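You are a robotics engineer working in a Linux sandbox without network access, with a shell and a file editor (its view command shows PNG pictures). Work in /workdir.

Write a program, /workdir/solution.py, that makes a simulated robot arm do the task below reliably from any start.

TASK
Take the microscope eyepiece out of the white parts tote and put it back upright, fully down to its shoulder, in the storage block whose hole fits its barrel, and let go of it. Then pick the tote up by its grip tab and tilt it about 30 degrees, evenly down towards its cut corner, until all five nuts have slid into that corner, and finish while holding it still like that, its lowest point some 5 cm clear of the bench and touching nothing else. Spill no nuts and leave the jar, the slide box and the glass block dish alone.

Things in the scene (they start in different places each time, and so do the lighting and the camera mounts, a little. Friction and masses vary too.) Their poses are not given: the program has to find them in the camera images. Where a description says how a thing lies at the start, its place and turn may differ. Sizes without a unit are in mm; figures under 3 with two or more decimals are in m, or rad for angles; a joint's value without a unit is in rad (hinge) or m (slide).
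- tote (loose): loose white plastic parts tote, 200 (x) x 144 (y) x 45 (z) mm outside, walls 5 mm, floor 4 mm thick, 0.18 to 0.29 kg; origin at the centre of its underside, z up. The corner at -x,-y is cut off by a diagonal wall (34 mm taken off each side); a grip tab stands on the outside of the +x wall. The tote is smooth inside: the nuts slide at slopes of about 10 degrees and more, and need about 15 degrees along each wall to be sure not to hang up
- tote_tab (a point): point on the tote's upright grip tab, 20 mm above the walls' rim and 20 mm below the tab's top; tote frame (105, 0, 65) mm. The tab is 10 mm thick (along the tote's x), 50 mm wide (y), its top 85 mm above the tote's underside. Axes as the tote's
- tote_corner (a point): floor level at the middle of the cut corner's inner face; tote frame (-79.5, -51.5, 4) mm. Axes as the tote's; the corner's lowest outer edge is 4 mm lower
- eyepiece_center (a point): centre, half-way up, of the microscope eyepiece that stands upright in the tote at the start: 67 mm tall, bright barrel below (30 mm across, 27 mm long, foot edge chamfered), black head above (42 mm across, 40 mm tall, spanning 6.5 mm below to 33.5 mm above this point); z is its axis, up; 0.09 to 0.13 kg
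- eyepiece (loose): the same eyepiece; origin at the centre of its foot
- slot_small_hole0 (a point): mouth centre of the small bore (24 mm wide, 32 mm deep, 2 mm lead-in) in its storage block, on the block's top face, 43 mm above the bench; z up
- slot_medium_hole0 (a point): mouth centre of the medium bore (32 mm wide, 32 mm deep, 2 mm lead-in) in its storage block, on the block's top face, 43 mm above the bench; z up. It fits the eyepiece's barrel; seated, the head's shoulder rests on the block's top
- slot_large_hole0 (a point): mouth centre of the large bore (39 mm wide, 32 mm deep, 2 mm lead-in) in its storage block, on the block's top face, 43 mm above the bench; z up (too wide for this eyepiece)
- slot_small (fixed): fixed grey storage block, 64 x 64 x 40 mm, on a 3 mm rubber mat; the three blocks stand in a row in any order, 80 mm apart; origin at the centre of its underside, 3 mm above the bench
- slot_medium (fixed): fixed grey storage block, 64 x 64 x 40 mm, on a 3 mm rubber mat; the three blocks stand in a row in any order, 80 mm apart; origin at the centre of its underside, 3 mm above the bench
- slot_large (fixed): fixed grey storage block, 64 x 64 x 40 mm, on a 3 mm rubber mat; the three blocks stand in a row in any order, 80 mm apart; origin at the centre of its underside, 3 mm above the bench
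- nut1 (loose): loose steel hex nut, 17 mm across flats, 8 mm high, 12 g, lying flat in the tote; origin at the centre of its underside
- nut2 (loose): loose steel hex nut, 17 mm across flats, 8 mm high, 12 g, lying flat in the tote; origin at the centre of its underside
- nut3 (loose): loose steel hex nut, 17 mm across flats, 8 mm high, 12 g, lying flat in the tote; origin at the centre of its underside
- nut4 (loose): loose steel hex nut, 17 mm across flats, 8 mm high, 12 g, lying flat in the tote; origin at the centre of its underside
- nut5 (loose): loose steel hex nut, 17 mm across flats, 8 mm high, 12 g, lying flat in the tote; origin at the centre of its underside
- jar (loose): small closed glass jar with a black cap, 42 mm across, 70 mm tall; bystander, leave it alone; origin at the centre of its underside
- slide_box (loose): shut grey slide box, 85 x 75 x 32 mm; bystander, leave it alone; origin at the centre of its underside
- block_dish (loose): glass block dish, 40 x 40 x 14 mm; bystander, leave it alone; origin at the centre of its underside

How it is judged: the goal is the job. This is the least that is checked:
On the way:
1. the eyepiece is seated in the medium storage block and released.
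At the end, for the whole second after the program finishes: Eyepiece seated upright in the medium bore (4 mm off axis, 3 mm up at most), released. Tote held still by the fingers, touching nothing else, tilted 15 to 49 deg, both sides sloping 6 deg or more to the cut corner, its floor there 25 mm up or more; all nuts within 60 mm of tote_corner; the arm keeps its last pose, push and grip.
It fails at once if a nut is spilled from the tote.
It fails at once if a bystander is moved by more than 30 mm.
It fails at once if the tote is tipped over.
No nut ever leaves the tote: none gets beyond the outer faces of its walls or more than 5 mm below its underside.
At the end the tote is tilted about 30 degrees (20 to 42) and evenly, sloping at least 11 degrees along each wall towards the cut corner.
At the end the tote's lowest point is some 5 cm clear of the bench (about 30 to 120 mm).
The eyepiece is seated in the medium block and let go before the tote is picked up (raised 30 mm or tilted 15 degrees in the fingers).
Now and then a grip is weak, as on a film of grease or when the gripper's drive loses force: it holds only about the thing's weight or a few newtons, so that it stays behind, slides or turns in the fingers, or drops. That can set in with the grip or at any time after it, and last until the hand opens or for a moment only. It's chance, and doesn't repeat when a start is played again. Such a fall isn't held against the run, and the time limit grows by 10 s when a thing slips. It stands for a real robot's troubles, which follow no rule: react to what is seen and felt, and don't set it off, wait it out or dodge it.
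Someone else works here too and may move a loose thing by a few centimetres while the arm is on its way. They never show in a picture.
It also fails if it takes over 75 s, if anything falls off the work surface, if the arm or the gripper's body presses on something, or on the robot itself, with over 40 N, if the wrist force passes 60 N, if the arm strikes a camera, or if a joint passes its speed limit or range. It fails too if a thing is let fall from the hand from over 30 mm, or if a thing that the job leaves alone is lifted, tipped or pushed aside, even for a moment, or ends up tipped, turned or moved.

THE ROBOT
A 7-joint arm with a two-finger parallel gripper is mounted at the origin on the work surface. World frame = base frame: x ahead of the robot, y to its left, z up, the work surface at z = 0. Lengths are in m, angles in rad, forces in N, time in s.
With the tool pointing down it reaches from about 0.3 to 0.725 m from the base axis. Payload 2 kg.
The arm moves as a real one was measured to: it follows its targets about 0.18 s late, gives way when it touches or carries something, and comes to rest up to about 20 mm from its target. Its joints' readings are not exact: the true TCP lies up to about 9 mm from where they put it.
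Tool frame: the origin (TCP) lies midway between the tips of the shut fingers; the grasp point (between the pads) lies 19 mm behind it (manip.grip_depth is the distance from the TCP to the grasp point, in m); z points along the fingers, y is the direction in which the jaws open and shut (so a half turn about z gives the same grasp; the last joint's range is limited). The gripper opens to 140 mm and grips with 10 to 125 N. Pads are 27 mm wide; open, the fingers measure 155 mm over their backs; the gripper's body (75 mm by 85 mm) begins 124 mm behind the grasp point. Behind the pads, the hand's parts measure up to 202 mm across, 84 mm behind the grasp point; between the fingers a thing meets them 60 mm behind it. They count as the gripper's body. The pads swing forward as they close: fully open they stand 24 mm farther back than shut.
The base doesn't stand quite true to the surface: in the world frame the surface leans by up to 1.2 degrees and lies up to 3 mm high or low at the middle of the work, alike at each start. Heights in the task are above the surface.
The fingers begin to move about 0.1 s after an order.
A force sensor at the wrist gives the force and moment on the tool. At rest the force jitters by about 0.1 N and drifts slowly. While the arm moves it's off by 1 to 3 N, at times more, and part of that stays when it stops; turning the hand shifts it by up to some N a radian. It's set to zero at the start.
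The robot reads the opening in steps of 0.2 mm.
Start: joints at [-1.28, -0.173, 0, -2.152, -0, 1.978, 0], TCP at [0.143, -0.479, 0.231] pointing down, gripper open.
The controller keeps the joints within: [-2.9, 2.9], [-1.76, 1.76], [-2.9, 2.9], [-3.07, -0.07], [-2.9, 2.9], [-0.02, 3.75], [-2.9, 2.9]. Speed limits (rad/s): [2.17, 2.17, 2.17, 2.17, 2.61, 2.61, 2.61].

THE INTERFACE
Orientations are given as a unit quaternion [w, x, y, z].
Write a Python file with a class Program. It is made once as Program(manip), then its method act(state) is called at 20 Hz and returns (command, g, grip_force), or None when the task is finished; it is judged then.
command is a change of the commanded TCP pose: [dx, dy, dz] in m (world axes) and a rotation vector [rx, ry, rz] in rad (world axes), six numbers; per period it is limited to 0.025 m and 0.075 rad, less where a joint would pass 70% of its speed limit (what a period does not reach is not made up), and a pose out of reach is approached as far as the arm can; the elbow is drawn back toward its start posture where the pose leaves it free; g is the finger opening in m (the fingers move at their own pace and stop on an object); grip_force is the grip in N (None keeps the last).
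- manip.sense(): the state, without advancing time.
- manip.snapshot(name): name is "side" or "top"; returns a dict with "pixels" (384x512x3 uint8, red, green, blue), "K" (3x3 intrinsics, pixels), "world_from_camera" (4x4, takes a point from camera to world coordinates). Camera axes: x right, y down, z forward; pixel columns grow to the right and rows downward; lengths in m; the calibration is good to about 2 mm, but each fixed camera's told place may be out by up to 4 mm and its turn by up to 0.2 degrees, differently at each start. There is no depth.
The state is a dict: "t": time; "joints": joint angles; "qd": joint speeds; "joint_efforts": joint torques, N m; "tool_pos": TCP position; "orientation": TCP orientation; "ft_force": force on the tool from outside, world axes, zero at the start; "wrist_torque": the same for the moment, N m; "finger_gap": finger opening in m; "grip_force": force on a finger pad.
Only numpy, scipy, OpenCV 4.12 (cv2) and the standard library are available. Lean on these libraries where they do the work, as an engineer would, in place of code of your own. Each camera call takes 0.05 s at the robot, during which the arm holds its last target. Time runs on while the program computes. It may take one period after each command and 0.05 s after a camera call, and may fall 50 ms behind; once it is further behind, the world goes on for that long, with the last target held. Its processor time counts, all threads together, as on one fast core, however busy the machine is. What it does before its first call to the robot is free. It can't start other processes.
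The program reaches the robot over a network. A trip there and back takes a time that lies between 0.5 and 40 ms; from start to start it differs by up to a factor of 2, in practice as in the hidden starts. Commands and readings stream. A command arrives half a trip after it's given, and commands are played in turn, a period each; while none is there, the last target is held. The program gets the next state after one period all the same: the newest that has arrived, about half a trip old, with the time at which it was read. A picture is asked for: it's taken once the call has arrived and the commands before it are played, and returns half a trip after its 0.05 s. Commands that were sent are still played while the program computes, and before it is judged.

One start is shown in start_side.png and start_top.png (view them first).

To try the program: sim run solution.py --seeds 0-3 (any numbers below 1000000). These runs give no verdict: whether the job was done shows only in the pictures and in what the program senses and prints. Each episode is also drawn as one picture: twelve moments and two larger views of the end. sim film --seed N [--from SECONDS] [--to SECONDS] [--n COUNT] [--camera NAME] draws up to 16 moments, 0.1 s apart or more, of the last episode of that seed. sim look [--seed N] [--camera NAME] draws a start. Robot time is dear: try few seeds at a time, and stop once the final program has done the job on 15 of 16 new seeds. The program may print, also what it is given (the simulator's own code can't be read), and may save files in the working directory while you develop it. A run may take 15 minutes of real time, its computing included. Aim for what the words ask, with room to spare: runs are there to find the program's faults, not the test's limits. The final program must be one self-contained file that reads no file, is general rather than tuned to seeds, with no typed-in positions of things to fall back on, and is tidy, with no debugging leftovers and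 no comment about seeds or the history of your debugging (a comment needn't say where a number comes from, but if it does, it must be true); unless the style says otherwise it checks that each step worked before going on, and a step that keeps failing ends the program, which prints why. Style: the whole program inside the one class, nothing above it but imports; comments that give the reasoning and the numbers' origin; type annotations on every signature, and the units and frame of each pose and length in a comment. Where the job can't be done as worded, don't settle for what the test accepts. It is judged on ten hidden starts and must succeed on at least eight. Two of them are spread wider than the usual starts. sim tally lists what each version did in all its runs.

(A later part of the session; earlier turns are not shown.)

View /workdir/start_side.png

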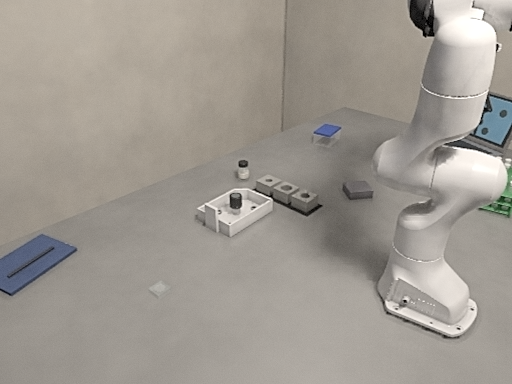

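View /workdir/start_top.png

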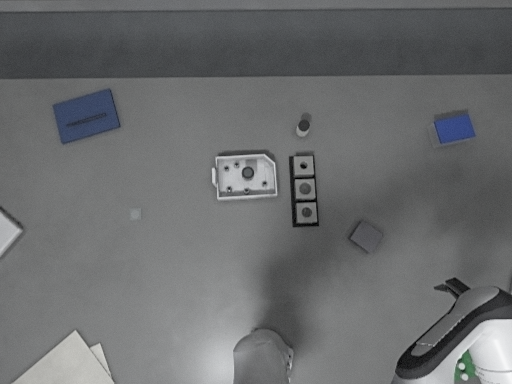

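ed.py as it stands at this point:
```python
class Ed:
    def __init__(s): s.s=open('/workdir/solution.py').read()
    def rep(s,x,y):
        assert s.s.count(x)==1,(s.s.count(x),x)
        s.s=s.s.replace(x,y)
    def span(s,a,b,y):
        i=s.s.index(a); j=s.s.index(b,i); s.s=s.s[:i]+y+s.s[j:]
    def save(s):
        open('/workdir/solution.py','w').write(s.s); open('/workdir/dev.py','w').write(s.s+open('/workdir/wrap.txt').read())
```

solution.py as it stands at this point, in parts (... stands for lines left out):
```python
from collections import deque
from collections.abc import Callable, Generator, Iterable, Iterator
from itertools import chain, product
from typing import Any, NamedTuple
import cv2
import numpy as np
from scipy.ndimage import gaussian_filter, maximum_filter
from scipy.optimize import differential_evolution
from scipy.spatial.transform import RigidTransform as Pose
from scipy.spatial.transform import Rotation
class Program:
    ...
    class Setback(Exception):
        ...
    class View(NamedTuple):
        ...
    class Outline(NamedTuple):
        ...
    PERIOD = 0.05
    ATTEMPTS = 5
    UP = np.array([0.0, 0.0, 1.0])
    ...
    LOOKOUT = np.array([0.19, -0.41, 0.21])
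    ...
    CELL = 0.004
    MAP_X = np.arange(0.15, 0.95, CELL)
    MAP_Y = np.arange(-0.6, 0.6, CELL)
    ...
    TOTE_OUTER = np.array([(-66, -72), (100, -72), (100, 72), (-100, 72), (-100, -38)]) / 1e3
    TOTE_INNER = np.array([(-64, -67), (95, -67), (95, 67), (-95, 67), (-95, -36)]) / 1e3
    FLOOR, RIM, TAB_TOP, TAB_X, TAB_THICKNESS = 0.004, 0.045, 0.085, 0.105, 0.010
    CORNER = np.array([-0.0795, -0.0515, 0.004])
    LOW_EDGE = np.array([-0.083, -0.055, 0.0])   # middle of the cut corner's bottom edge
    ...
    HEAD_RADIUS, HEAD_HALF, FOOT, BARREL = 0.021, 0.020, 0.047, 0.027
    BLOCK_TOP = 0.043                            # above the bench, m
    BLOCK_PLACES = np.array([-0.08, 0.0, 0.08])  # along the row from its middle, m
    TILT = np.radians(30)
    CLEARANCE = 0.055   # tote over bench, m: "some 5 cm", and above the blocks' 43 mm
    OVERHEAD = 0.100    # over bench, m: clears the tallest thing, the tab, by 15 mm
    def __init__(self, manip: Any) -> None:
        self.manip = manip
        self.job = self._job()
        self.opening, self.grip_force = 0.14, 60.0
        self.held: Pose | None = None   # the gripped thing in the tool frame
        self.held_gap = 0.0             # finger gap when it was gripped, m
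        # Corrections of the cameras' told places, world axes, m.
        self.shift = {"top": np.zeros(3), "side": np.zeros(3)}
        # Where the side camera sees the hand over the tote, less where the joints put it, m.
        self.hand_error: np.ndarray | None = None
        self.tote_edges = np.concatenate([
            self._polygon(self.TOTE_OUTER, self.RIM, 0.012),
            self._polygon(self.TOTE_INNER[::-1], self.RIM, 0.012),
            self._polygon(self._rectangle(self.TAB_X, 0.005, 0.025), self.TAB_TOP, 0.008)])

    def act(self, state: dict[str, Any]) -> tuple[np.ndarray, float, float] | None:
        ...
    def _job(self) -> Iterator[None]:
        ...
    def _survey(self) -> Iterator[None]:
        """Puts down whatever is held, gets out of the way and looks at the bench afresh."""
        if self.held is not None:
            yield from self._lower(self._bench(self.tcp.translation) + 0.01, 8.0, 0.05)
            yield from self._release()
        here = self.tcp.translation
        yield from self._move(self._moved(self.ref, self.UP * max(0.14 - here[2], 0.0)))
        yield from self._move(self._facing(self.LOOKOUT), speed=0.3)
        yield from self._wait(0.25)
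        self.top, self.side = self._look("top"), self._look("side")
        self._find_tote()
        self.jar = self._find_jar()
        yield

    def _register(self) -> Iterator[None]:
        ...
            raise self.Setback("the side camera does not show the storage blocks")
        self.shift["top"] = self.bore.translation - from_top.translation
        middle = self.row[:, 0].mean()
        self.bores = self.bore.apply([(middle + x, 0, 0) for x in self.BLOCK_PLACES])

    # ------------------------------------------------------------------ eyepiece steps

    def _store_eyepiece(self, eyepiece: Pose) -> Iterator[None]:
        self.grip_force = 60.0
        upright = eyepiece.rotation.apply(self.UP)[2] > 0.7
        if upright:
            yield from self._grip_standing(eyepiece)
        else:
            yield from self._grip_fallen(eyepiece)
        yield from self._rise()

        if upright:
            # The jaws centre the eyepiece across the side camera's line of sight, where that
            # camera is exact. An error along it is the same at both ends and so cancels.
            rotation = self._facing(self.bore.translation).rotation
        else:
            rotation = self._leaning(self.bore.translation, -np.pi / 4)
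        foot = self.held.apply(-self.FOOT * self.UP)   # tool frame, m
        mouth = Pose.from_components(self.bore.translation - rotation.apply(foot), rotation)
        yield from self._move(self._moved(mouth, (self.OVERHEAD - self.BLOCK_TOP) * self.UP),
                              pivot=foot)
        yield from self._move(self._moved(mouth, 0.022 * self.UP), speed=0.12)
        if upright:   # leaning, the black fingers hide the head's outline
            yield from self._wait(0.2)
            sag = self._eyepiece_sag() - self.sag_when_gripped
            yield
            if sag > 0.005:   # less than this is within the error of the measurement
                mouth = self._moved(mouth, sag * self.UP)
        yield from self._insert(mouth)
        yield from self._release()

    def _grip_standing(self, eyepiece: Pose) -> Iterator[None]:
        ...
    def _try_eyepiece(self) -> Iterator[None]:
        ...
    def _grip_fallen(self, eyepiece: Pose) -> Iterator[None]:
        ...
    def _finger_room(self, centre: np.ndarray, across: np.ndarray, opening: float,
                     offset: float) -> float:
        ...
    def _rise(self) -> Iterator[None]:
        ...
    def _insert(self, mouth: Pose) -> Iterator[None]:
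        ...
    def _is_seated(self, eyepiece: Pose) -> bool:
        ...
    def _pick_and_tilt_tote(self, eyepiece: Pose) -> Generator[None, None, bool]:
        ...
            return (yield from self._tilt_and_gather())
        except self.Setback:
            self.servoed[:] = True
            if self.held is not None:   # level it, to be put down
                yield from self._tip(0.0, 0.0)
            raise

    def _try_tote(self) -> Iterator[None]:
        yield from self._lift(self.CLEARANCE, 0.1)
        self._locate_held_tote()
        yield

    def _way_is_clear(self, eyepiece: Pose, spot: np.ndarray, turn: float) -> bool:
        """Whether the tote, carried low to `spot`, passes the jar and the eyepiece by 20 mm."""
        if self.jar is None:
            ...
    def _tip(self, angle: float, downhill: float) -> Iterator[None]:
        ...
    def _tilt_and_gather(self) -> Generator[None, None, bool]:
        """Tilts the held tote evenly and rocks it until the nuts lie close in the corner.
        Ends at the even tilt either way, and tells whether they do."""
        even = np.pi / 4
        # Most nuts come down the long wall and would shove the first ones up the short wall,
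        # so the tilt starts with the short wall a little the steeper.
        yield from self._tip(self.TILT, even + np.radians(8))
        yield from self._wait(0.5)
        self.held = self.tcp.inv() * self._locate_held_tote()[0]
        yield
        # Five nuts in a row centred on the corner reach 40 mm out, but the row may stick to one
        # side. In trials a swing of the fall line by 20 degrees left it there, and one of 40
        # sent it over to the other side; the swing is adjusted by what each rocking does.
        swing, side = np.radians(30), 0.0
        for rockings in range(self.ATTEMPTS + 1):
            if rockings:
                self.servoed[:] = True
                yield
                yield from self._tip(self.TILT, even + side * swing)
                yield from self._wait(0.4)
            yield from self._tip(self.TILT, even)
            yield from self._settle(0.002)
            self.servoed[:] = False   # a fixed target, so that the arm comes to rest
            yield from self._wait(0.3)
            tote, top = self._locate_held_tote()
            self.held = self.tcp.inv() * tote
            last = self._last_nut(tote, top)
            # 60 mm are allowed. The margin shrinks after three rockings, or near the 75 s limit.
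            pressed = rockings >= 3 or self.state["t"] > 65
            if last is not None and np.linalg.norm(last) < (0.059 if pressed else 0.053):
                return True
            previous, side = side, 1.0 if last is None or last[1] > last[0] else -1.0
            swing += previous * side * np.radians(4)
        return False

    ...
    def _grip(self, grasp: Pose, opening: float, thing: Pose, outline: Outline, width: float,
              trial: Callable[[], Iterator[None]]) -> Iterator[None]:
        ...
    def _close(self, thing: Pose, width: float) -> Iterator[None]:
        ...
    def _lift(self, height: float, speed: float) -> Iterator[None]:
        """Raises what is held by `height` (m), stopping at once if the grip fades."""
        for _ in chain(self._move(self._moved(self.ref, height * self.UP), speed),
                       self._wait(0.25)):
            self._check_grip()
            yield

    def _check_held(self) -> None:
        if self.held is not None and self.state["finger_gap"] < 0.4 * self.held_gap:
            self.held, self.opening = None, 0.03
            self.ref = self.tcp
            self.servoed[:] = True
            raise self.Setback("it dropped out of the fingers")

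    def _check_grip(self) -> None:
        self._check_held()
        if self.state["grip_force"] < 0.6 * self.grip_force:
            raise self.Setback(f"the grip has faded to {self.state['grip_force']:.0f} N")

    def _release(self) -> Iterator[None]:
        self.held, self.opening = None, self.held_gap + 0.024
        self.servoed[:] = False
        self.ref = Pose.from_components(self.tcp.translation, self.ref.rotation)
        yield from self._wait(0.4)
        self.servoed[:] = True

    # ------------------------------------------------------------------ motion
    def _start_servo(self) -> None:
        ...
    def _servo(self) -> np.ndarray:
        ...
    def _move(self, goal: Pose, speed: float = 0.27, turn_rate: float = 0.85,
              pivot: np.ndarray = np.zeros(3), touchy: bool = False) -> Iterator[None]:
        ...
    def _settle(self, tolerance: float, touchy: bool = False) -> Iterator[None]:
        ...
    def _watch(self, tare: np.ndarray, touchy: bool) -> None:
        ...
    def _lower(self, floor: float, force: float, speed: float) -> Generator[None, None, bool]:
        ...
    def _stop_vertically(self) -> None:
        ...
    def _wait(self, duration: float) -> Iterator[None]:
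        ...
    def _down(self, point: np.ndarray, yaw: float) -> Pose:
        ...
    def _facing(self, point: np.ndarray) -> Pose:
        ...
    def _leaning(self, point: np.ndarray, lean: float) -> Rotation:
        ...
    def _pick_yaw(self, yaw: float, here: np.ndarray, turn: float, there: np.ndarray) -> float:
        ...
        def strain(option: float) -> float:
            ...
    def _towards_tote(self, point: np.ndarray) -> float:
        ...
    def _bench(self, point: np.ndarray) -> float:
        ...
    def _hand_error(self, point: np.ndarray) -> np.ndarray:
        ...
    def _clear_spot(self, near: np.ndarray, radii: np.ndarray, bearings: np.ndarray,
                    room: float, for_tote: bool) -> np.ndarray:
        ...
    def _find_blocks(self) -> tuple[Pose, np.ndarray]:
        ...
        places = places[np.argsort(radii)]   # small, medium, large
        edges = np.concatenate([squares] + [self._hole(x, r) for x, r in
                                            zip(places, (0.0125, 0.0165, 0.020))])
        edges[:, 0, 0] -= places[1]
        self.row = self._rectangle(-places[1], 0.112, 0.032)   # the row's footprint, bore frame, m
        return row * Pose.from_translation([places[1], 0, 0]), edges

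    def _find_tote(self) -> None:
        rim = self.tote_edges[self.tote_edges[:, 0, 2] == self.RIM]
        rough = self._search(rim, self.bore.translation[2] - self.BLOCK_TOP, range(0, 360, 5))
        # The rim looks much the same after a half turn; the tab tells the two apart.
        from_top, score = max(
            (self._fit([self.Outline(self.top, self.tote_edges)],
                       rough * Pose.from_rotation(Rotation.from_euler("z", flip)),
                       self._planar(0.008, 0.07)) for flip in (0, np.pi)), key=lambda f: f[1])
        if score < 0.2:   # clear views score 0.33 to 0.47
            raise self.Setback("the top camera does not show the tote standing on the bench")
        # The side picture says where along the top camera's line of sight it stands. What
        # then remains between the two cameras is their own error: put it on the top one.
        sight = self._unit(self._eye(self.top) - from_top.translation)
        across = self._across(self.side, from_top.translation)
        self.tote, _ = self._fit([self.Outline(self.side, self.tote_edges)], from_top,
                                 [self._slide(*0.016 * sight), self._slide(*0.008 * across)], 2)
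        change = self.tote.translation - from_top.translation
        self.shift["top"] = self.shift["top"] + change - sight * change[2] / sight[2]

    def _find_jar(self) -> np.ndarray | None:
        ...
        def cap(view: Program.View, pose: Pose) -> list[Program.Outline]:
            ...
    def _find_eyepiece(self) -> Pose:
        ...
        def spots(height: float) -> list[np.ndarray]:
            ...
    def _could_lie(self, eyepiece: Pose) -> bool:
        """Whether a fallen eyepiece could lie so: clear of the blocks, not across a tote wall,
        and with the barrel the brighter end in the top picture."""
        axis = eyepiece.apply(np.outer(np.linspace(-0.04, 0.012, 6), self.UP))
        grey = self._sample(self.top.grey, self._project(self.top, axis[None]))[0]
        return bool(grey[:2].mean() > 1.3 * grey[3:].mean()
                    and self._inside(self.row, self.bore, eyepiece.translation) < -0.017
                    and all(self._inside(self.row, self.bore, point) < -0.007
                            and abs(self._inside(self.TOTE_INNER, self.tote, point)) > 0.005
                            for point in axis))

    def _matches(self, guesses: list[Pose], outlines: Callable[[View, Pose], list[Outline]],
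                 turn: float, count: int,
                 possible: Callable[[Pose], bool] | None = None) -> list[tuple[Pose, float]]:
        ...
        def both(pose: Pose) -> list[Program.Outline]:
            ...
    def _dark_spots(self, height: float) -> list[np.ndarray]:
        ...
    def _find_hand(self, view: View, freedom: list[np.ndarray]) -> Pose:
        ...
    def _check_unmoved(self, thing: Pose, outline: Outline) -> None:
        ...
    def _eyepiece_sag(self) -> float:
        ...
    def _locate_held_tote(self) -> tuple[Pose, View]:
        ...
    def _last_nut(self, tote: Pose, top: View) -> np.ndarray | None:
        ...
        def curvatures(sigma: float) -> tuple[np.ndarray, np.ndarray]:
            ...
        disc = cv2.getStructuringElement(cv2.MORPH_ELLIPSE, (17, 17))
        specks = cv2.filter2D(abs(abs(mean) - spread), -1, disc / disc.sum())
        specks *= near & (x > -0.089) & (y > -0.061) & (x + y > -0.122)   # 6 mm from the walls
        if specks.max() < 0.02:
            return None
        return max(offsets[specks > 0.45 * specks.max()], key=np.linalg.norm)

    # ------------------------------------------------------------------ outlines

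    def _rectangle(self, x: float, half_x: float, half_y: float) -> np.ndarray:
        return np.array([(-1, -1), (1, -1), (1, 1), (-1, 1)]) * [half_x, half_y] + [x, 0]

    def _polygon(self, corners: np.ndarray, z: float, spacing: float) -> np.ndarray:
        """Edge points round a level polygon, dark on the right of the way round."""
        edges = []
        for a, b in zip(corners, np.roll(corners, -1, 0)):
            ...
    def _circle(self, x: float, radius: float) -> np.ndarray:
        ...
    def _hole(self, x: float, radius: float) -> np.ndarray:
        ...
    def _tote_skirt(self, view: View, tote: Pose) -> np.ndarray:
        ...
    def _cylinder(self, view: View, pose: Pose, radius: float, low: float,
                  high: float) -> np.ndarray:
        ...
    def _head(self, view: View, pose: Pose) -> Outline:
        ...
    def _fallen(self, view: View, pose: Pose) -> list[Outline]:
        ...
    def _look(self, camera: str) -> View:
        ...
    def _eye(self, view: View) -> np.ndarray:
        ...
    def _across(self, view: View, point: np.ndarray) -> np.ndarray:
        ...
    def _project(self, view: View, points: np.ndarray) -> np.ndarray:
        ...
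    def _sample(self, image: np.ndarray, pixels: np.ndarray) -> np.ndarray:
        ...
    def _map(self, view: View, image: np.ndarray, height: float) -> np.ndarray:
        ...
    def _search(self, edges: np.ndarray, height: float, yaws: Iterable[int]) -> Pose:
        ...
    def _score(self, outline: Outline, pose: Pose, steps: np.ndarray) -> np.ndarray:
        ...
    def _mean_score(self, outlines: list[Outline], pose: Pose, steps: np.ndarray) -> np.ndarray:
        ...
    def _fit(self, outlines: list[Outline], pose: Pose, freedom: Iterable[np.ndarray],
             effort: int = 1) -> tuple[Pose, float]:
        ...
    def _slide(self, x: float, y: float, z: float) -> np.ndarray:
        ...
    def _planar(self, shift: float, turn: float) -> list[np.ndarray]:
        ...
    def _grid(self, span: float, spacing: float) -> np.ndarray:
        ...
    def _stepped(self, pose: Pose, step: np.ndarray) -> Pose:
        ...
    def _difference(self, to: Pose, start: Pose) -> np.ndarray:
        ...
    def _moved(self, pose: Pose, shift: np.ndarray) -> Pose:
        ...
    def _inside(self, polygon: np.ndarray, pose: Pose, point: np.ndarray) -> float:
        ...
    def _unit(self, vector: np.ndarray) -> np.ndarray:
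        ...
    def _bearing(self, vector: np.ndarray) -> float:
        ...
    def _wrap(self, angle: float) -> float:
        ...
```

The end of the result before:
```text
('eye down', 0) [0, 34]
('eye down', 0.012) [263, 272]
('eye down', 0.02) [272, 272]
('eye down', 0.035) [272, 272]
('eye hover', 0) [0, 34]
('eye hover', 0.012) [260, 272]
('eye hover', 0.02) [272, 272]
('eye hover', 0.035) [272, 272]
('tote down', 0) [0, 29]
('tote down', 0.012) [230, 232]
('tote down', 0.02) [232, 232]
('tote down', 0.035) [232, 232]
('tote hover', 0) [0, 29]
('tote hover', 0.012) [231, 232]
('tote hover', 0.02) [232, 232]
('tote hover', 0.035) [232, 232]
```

```bash
cd /workdir && sim run solution.py --seeds 100-103
```

```text
seed 100: ran (40.48 s, 1.68 s of it while the program computed)
  peaks (forces smoothed over 0.04 s; joint_speed as a share of its limit): {'wrist_N': 10.54, 'joint_speed': 0.41}
  printed:
    Done at 38.5 s: eyepiece seated, tote tilted, nuts in its corner
seed 101: ran (40.76 s, 1.51 s of it while the program computed)
  peaks (forces smoothed over 0.04 s; joint_speed as a share of its limit): {'wrist_N': 9.86, 'joint_speed': 0.42}
  printed:
    Done at 38.9 s: eyepiece seated, tote tilted, nuts in its corner
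seed 102: ran (51.3 s, 2.12 s of it while the program computed)
  peaks (forces smoothed over 0.04 s; joint_speed as a share of its limit): {'wrist_N': 10.05, 'joint_speed': 0.44}
  printed:
    Gripping again, 13.4 s: the grip has faded to 16 N
    Gripping again, 35.3 s: the grip has faded to 17 N
    Done at 49.4 s: eyepiece seated, tote tilted, nuts in its corner
seed 103: ran (41.68 s, 1.62 s of it while the program computed)
  peaks (forces smoothed over 0.04 s; joint_speed as a share of its limit): {'wrist_N': 10.44, 'joint_speed': 0.41}
  printed:
    Done at 39.8 s: eyepiece seated, tote tilted, nuts in its corner
seed 100 drawn, picture: /workdir/pics/film_64_100.png
seed 101 drawn, picture: /workdir/pics/film_64_101.png
seed 102 drawn, picture: /workdir/pics/film_64_102.png
seed 103 drawn, picture: /workdir/pics/film_64_103.png
4 run
```

View /workdir/pics/film_64_102.png

View /workdir/pics/film_64_100.png

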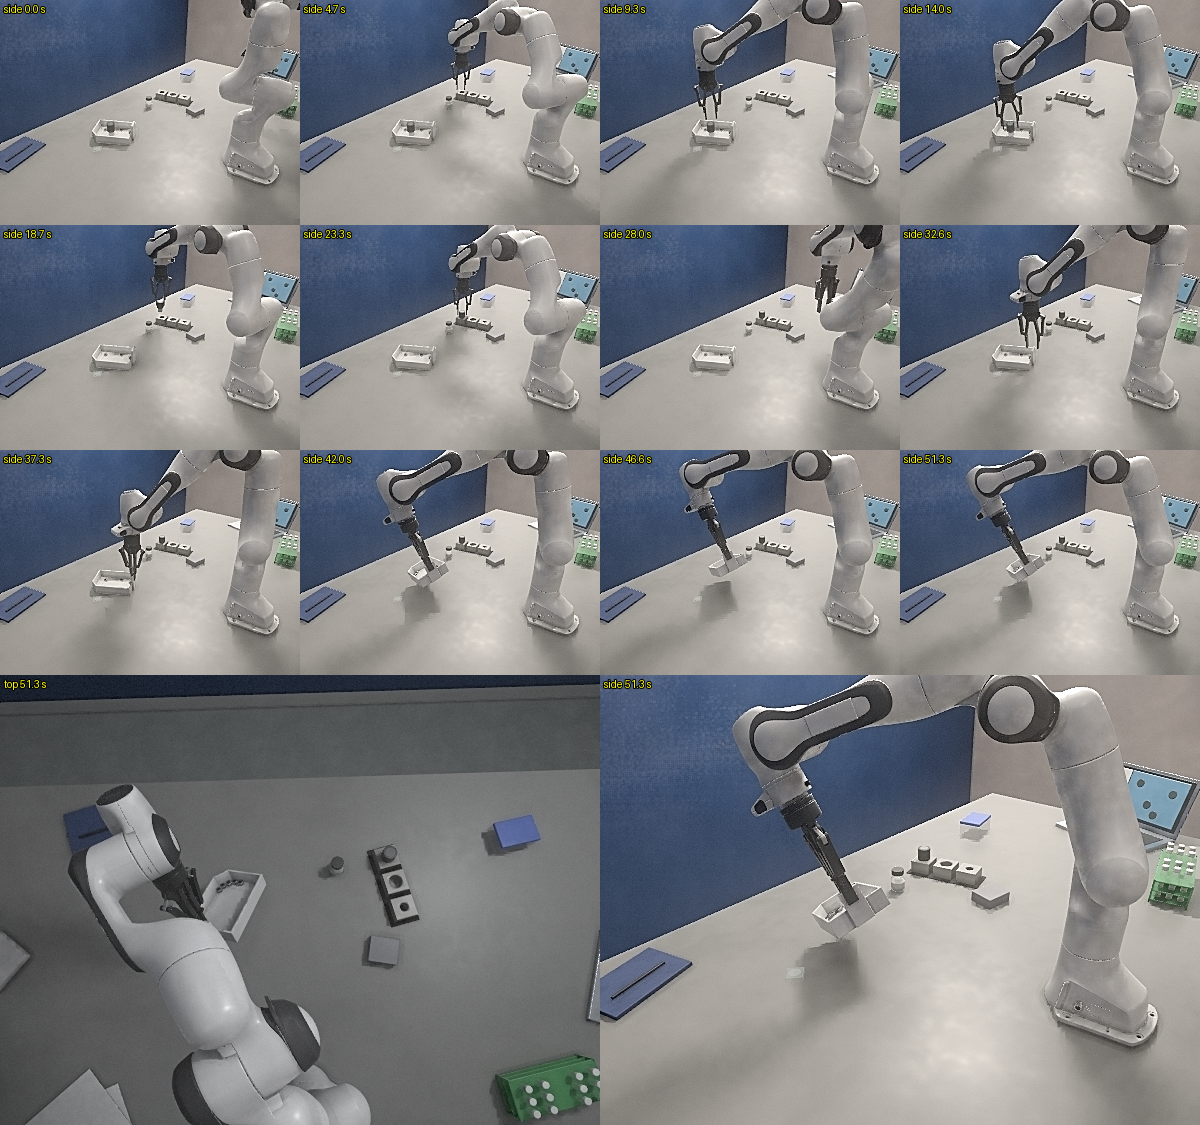

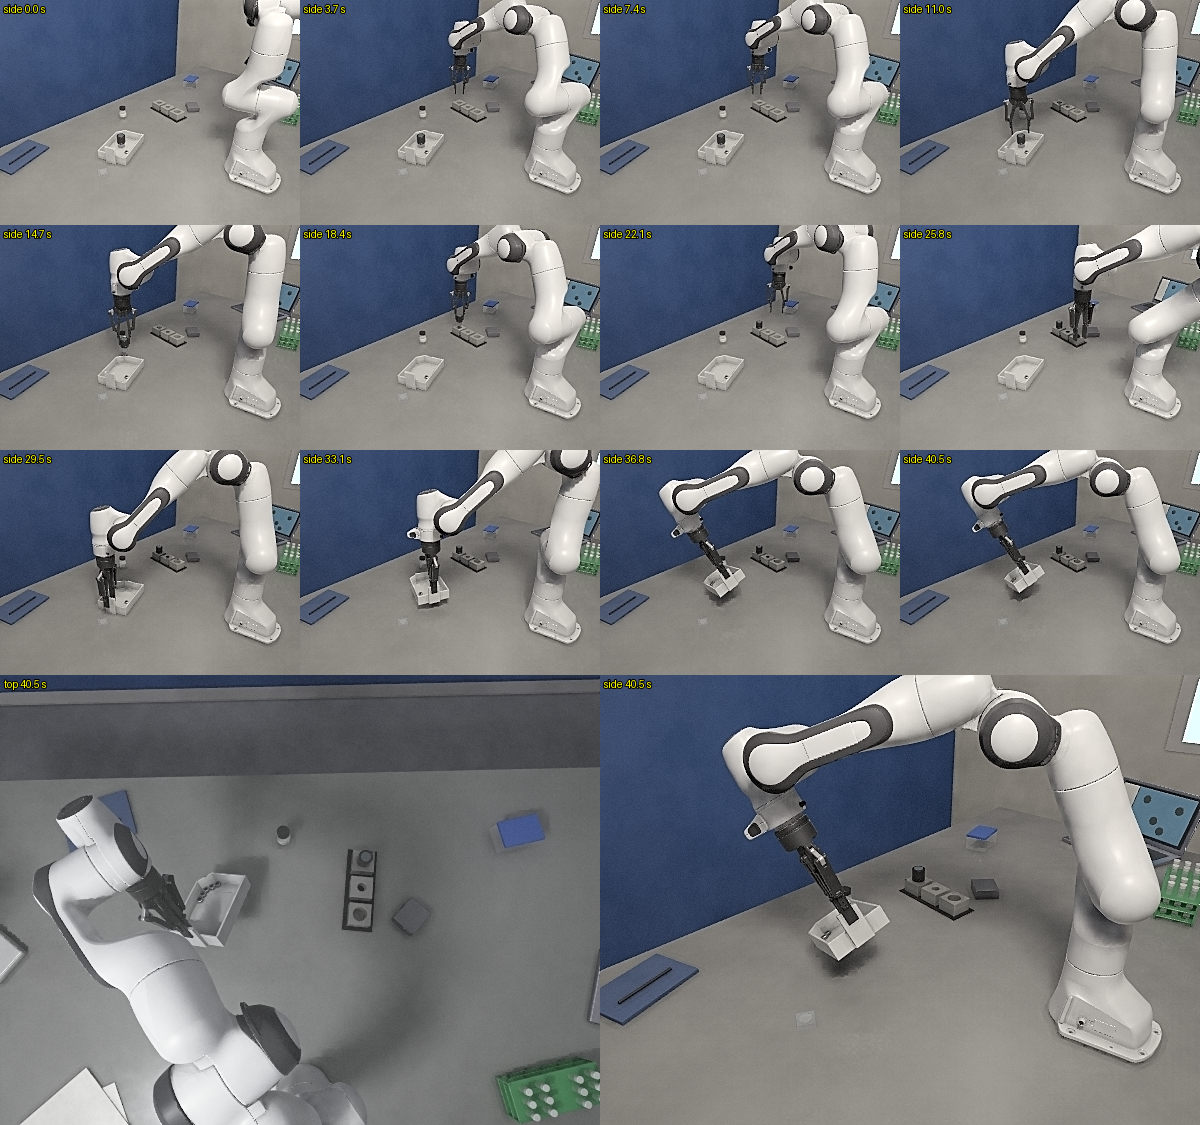

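```bash
cd /workdir && cat > e2.py <<'EOF'
from ed import *
e=Ed()
e.rep('''            tote, top = self._locate_held_tote()
            self.held''','''            tote, top = self._locate_held_tote()
            self._check_grip()
            self.held''')
e.rep("        self.opening, self.grip_force = 0.14, 60.0\n","        self.opening, self.grip_force = 0.14, 60.0   # the gripper's orders: m, N\n")
e.rep('''        self.tote_edges = np.concatenate([''','''        # The rim's two edges and the tab's top, as an Outline's edges; tote frame, m.
        self.tote_edges = np.concatenate([''')
e.rep('''        axis = eyepiece.apply(np.outer(np.linspace(-0.04, 0.012, 6), self.UP))
''','''        # Six points on the axis (world frame, m): two in the barrel, one at the shoulder, three
        # in the head. The clearances are its radii and end faces less a margin for a rough pose.
        axis = eyepiece.apply(np.outer(np.linspace(-0.04, 0.012, 6), self.UP))
''')
e.rep('''    # ------------------------------------------------------------------ outlines
''','''    # ------------------------------------------------------------------ outlines
    # Sizes, corners and edge points are in m, in the frame of the thing outlined.
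''')
e.rep('''        """Puts down whatever is held, gets out of the way and looks at the bench afresh."""''','''        """Puts down whatever is held, gets out of the way and looks at the bench afresh."""''')
e.rep('''        here = self.tcp.translation
        yield from self._move(self._moved(self.ref, self.UP * max(0.14 - here[2], 0.0)))''','''        # Up first, to where the fingertips pass well over the 85 mm of the tab.
        here = self.tcp.translation
        yield from self._move(self._moved(self.ref, self.UP * max(0.14 - here[2], 0.0)))''')
e.rep('''    def _find_tote(self) -> None:
''','''    def _find_tote(self) -> None:
        """Sets `tote`, its pose on the bench, from the survey's pictures."""
''')
e.rep('''    def _store_eyepiece(self, eyepiece: Pose) -> Iterator[None]:
''','''    def _store_eyepiece(self, eyepiece: Pose) -> Iterator[None]:
        """Picks the eyepiece up, seats it in the medium bore and lets go."""
''')
e.rep('''    def _try_tote(self) -> Iterator[None]:
''','''    def _try_tote(self) -> Iterator[None]:
        """Lifts the tote to its carrying height and sees that it has come along."""
''')
e.rep('''    def _check_held(self) -> None:
''','''    def _check_held(self) -> None:
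        """Fingers that have closed far past the part's width are empty."""
''')
e.rep('''    def _release(self) -> Iterator[None]:
''','''    def _release(self) -> Iterator[None]:
        """Opens by 12 mm a side, the arm relaxed so that it does not drag the thing."""
''')
e.save()
EOF
python e2.py; awk 'length>100{print FILENAME":"FNR": "length}' solution.py
python - <<'EOF'
import ast,re
s=open('/workdir/solution.py').read(); t=ast.parse(s)
print([type(n).__name__ for n in t.body])
for n in ast.walk(t):
    if isinstance(n,ast.FunctionDef):
        if n.returns is None or any(a.annotation is None and a.arg!='self' for a in n.args.args): print('unannotated',n.name)
        if len(re.findall(r'\b'+n.name+r'\b',s))<2: print('unused',n.name)
for w in set(re.findall(r'\b[A-Z][A-Z_]{2,}\b',s))|{a.asname or a.name for n in t.body if isinstance(n,(ast.Import,ast.ImportFrom)) for a in n.names}:
    if len(re.findall(r'\b'+w+r'\b',s))<2: print('once',w)
print(re.findall(r'(?i)seed|debug|open\(|todo',s))
EOF
sim run solution.py --seeds 104-107 | grep -v printed
```

```text
['ImportFrom', 'ImportFrom', 'ImportFrom', 'ImportFrom', 'Import', 'Import', 'ImportFrom', 'ImportFrom', 'ImportFrom', 'ImportFrom', 'ClassDef']
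unused __init__
unused act
once MORPH_BLACKHAT
once BORDER_REPLICATE
once INTER_LINEAR
once MORPH_TOPHAT
once TM_CCORR
[]
seed 104: ran (38.86 s, 1.67 s of it while the program computed)
  peaks (forces smoothed over 0.04 s; joint_speed as a share of its limit): {'wrist_N': 8.79, 'joint_speed': 0.34}
    Done at 37.0 s: eyepiece seated, tote tilted, nuts in its corner
seed 105: ran (40.57 s, 1.72 s of it while the program computed)
  peaks (forces smoothed over 0.04 s; joint_speed as a share of its limit): {'wrist_N': 7.05, 'joint_speed': 0.35}
    Done at 38.6 s: eyepiece seated, tote tilted, nuts in its corner
seed 106: ran (43.28 s, 1.88 s of it while the program computed)
  peaks (forces smoothed over 0.04 s; joint_speed as a share of its limit): {'wrist_N': 10.91, 'joint_speed': 0.44}
    Done at 41.3 s: eyepiece seated, tote tilted, nuts in its corner
seed 107: ran (41.62 s, 1.67 s of it while the program computed)
  peaks (forces smoothed over 0.04 s; joint_speed as a share of its limit): {'wrist_N': 5.76, 'joint_speed': 0.5}
    Done at 39.7 s: eyepiece seated, tote tilted, nuts in its corner
seed 104 drawn, picture: /workdir/pics/film_68_104.png
seed 105 drawn, picture: /workdir/pics/film_68_105.png
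seed 106 drawn, picture: /workdir/pics/film_68_106.png
seed 107 drawn, picture: /workdir/pics/film_68_107.png
4 run
```

```bash
cd /workdir && sim run solution.py --seeds 108-111 | grep -v printed
```

```text
seed 108: ran (43.31 s, 1.82 s of it while the program computed)
  peaks (forces smoothed over 0.04 s; joint_speed as a share of its limit): {'wrist_N': 7.82, 'joint_speed': 0.49}
    Done at 41.3 s: eyepiece seated, tote tilted, nuts in its corner
seed 109: ran (41.69 s, 1.72 s of it while the program computed)
  peaks (forces smoothed over 0.04 s; joint_speed as a share of its limit): {'wrist_N': 9.46, 'joint_speed': 0.41}
    Done at 39.8 s: eyepiece seated, tote tilted, nuts in its corner
seed 110: ran (39.01 s, 1.69 s of it while the program computed)
  peaks (forces smoothed over 0.04 s; joint_speed as a share of its limit): {'wrist_N': 7.16, 'joint_speed': 0.43}
    Done at 37.1 s: eyepiece seated, tote tilted, nuts in its corner
seed 111: ran (42.02 s, 2.07 s of it while the program computed)
  peaks (forces smoothed over 0.04 s; joint_speed as a share of its limit): {'wrist_N': 10.84, 'joint_speed': 0.36}
    Done at 40.1 s: eyepiece seated, tote tilted, nuts in its corner
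seed 108 drawn, picture: /workdir/pics/film_72_108.png
seed 109 drawn, picture: /workdir/pics/film_72_109.png
seed 110 drawn, picture: /workdir/pics/film_72_110.png
seed 111 drawn, picture: /workdir/pics/film_72_111.png
4 run
```

```bash
cd /workdir && cat > ends.py <<'EOF'
import sys,glob,cv2,numpy as np
ims=[]
for s in sys.argv[1:]:
    im=cv2.imread(sorted(glob.glob(f'pics/film_*_{s}.png'))[-1])[675:]
    a=im[90:290,130:460]; b=im[140:340,740:1030]
    a=np.clip(a*(255/np.percentile(a,99.7)),0,255).astype(np.uint8)
    x=cv2.resize(np.hstack([a,b]),None,fx=1.6,fy=1.6,interpolation=cv2.INTER_CUBIC); cv2.putText(x,s,(5,22),0,.8,(0,255,255),2); ims.append(x)
cv2.imwrite('z.png',np.vstack([np.hstack(ims[i:i+2]) for i in range(0,len(ims),2)]))
EOF
python ends.py 104 105 106 107 108 109 110 111
```

View /workdir/z.png

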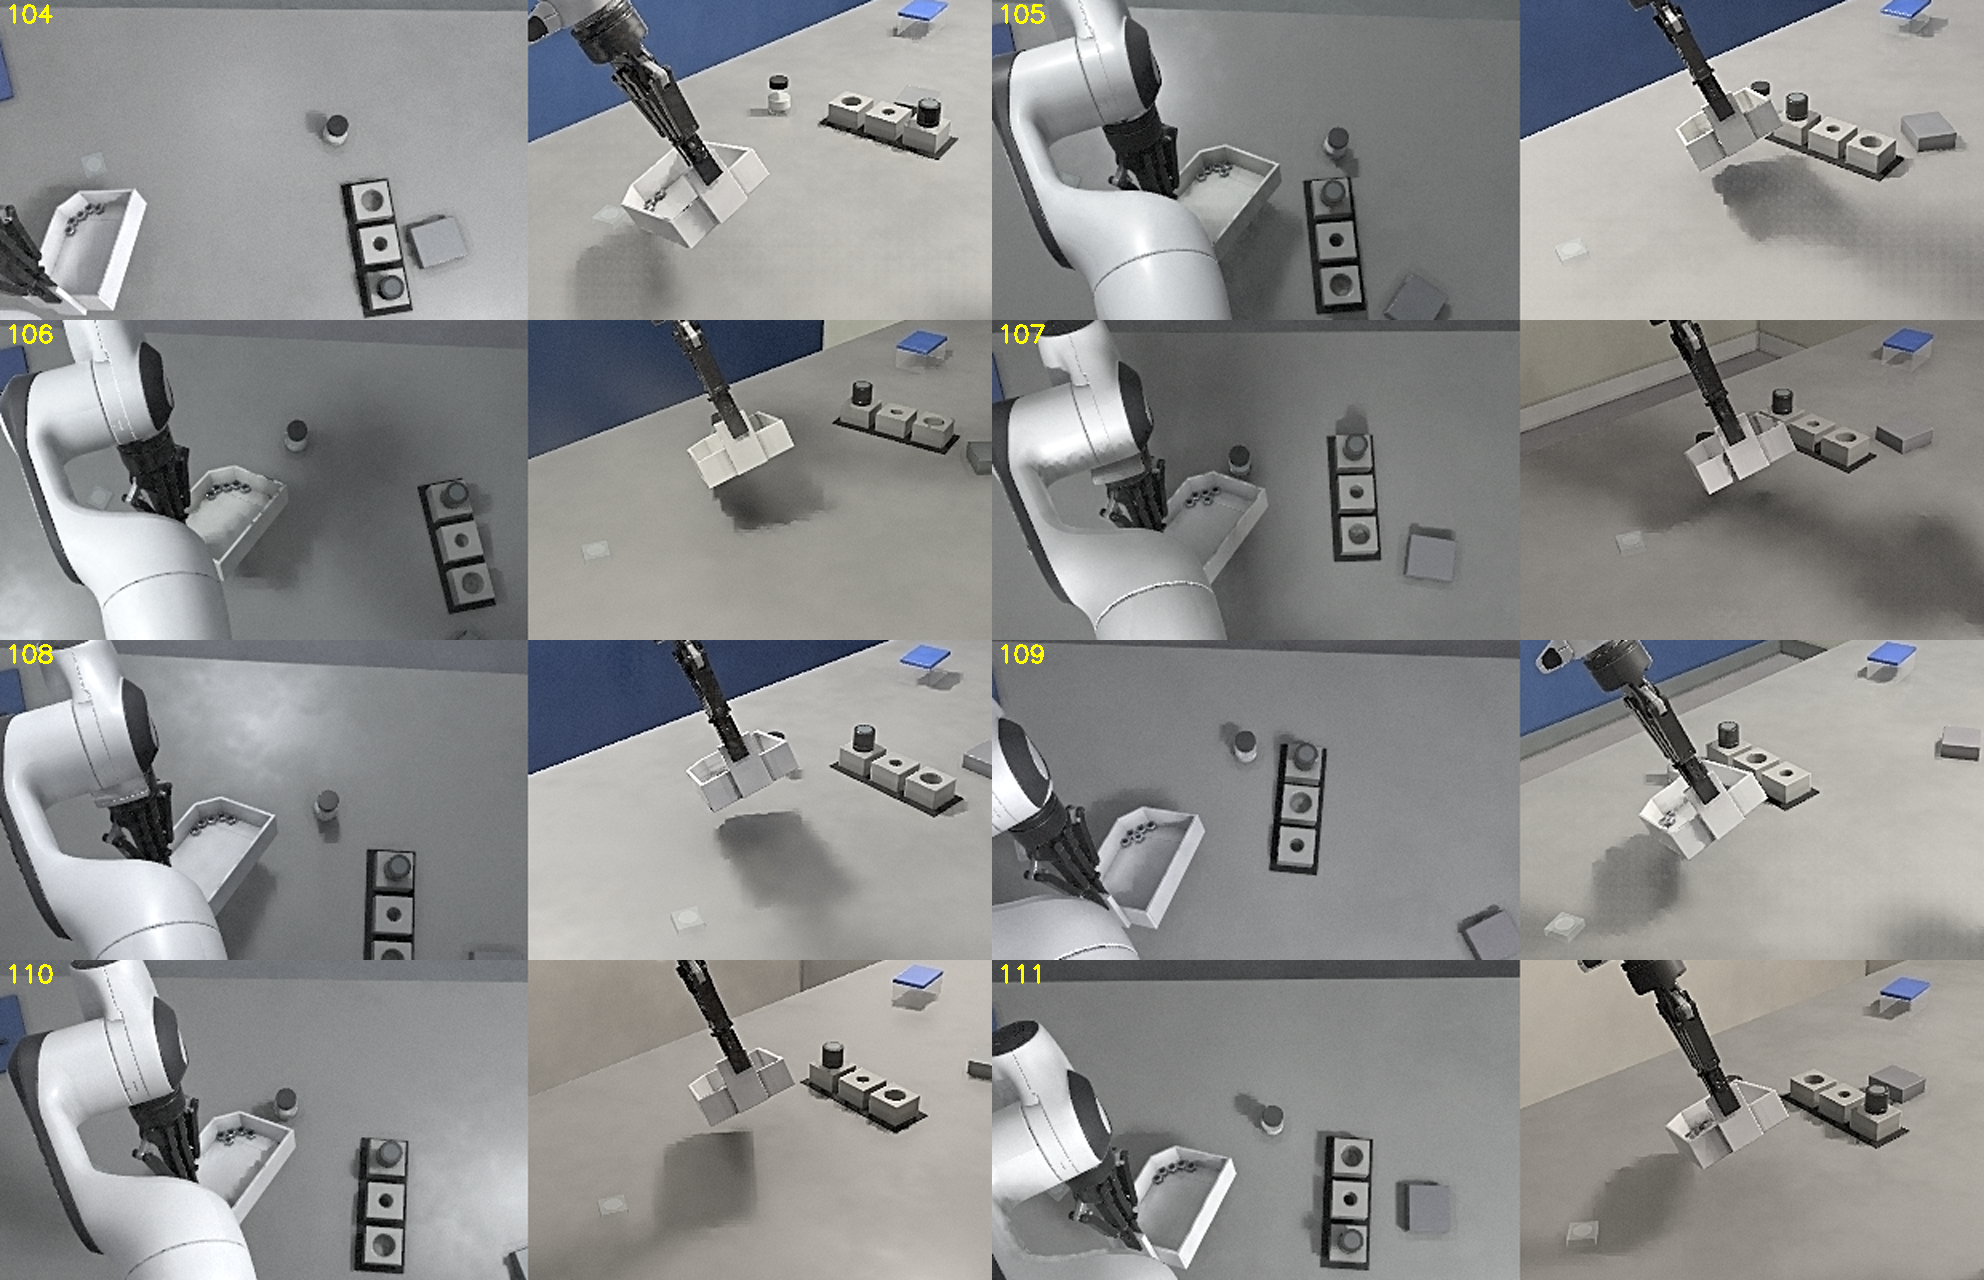

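```bash
cd /workdir && sim run solution.py --seeds 112-115 | grep -v -e printed -e drawn; sim tally | tail -2
```

```text
seed 112: ran (40.59 s, 1.91 s of it while the program computed)
  peaks (forces smoothed over 0.04 s; joint_speed as a share of its limit): {'wrist_N': 7.42, 'joint_speed': 0.37}
    Done at 38.6 s: eyepiece seated, tote tilted, nuts in its corner
seed 113: ran (50.49 s, 1.73 s of it while the program computed)
  peaks (forces smoothed over 0.04 s; joint_speed as a share of its limit): {'wrist_N': 15.35, 'joint_speed': 0.43}
    Gripping again, 10.3 s: the grip has faded to 4 N
    Gripping again, 33.5 s: the grip has faded to 26 N
    Gripping again, 37.1 s: the grip has faded to 26 N
    Done at 48.6 s: eyepiece seated, tote tilted, nuts in its corner
seed 114: ran (41.58 s, 1.76 s of it while the program computed)
  peaks (forces smoothed over 0.04 s; joint_speed as a share of its limit): {'wrist_N': 8.6, 'joint_speed': 0.32}
    Done at 39.6 s: eyepiece seated, tote tilted, nuts in its corner
seed 115: ran (43.33 s, 2.19 s of it while the program computed)
  peaks (forces smoothed over 0.04 s; joint_speed as a share of its limit): {'wrist_N': 10.24, 'joint_speed': 0.32}
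    Done at 41.4 s: eyepiece seated, tote tilted, nuts in its corner
4 run
version 10, solution.py: 4 runs, on seeds 100-103; peak wrist force 10 N, highest fall 2 mm, largest shift of a thing to be left alone 0 mm
version 11, solution.py as it stands: 12 runs, on seeds 104-115; peak wrist force 15 N, highest fall 3 mm, largest shift of a thing to be left alone 0 mm
```

```bash
cd /workdir && sim run solution.py --seeds 116-119 | grep -v -e printed -e drawn; sim tally | tail -2; python ends.py 112 113 114 115 116 117 118 119
```

View /workdir/z.png

```text
seed 116: ran (46.28 s, 1.64 s of it while the program computed)
  peaks (forces smoothed over 0.04 s; joint_speed as a share of its limit): {'wrist_N': 10.42, 'joint_speed': 0.51}
    Gripping again, 32.3 s: the grip has faded to 20 N
    Done at 44.4 s: eyepiece seated, tote tilted, nuts in its corner
seed 117: ran (42.93 s, 1.7 s of it while the program computed)
  peaks (forces smoothed over 0.04 s; joint_speed as a share of its limit): {'wrist_N': 9.78, 'joint_speed': 0.47}
    Done at 41.0 s: eyepiece seated, tote tilted, nuts in its corner
seed 118: ran (41.06 s, 1.74 s of it while the program computed)
  peaks (forces smoothed over 0.04 s; joint_speed as a share of its limit): {'wrist_N': 10.05, 'joint_speed': 0.47}
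    Done at 39.1 s: eyepiece seated, tote tilted, nuts in its corner
seed 119: ran (42.93 s, 1.77 s of it while the program computed)
  peaks (forces smoothed over 0.04 s; joint_speed as a share of its limit): {'wrist_N': 9.48, 'joint_speed': 0.48}
    Gripping again, 12.4 s: the grip has faded to 15 N
    Done at 41.0 s: eyepiece seated, tote tilted, nuts in its corner
4 run
version 10, solution.py: 4 runs, on seeds 100-103; peak wrist force 10 N, highest fall 2 mm, largest shift of a thing to be left alone 0 mm
version 11, solution.py as it stands: 16 runs, on seeds 104-119; peak wrist force 15 N, highest fall 3 mm, largest shift of a thing to be left alone 0 mm
```

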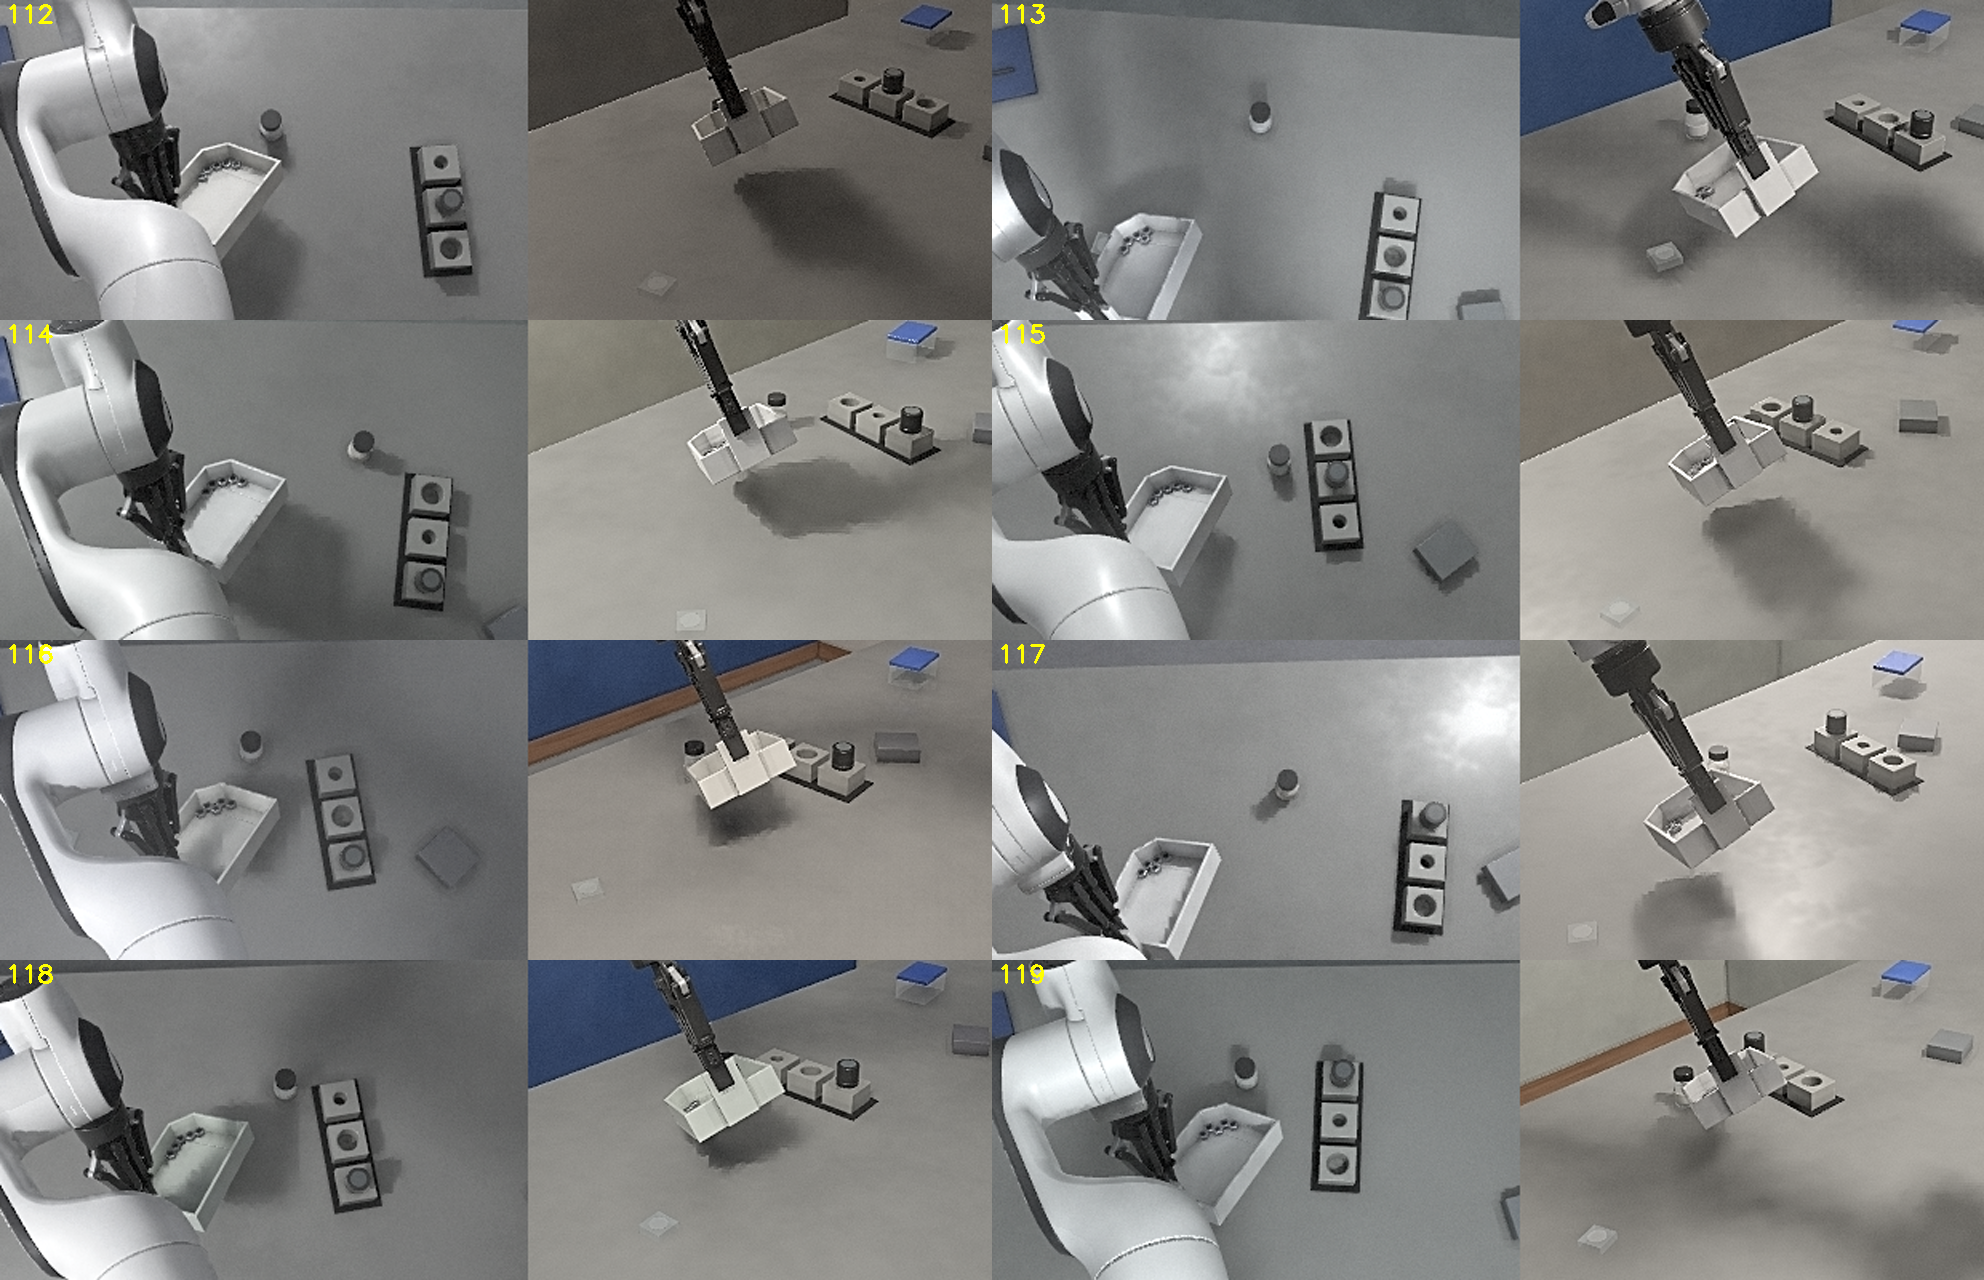

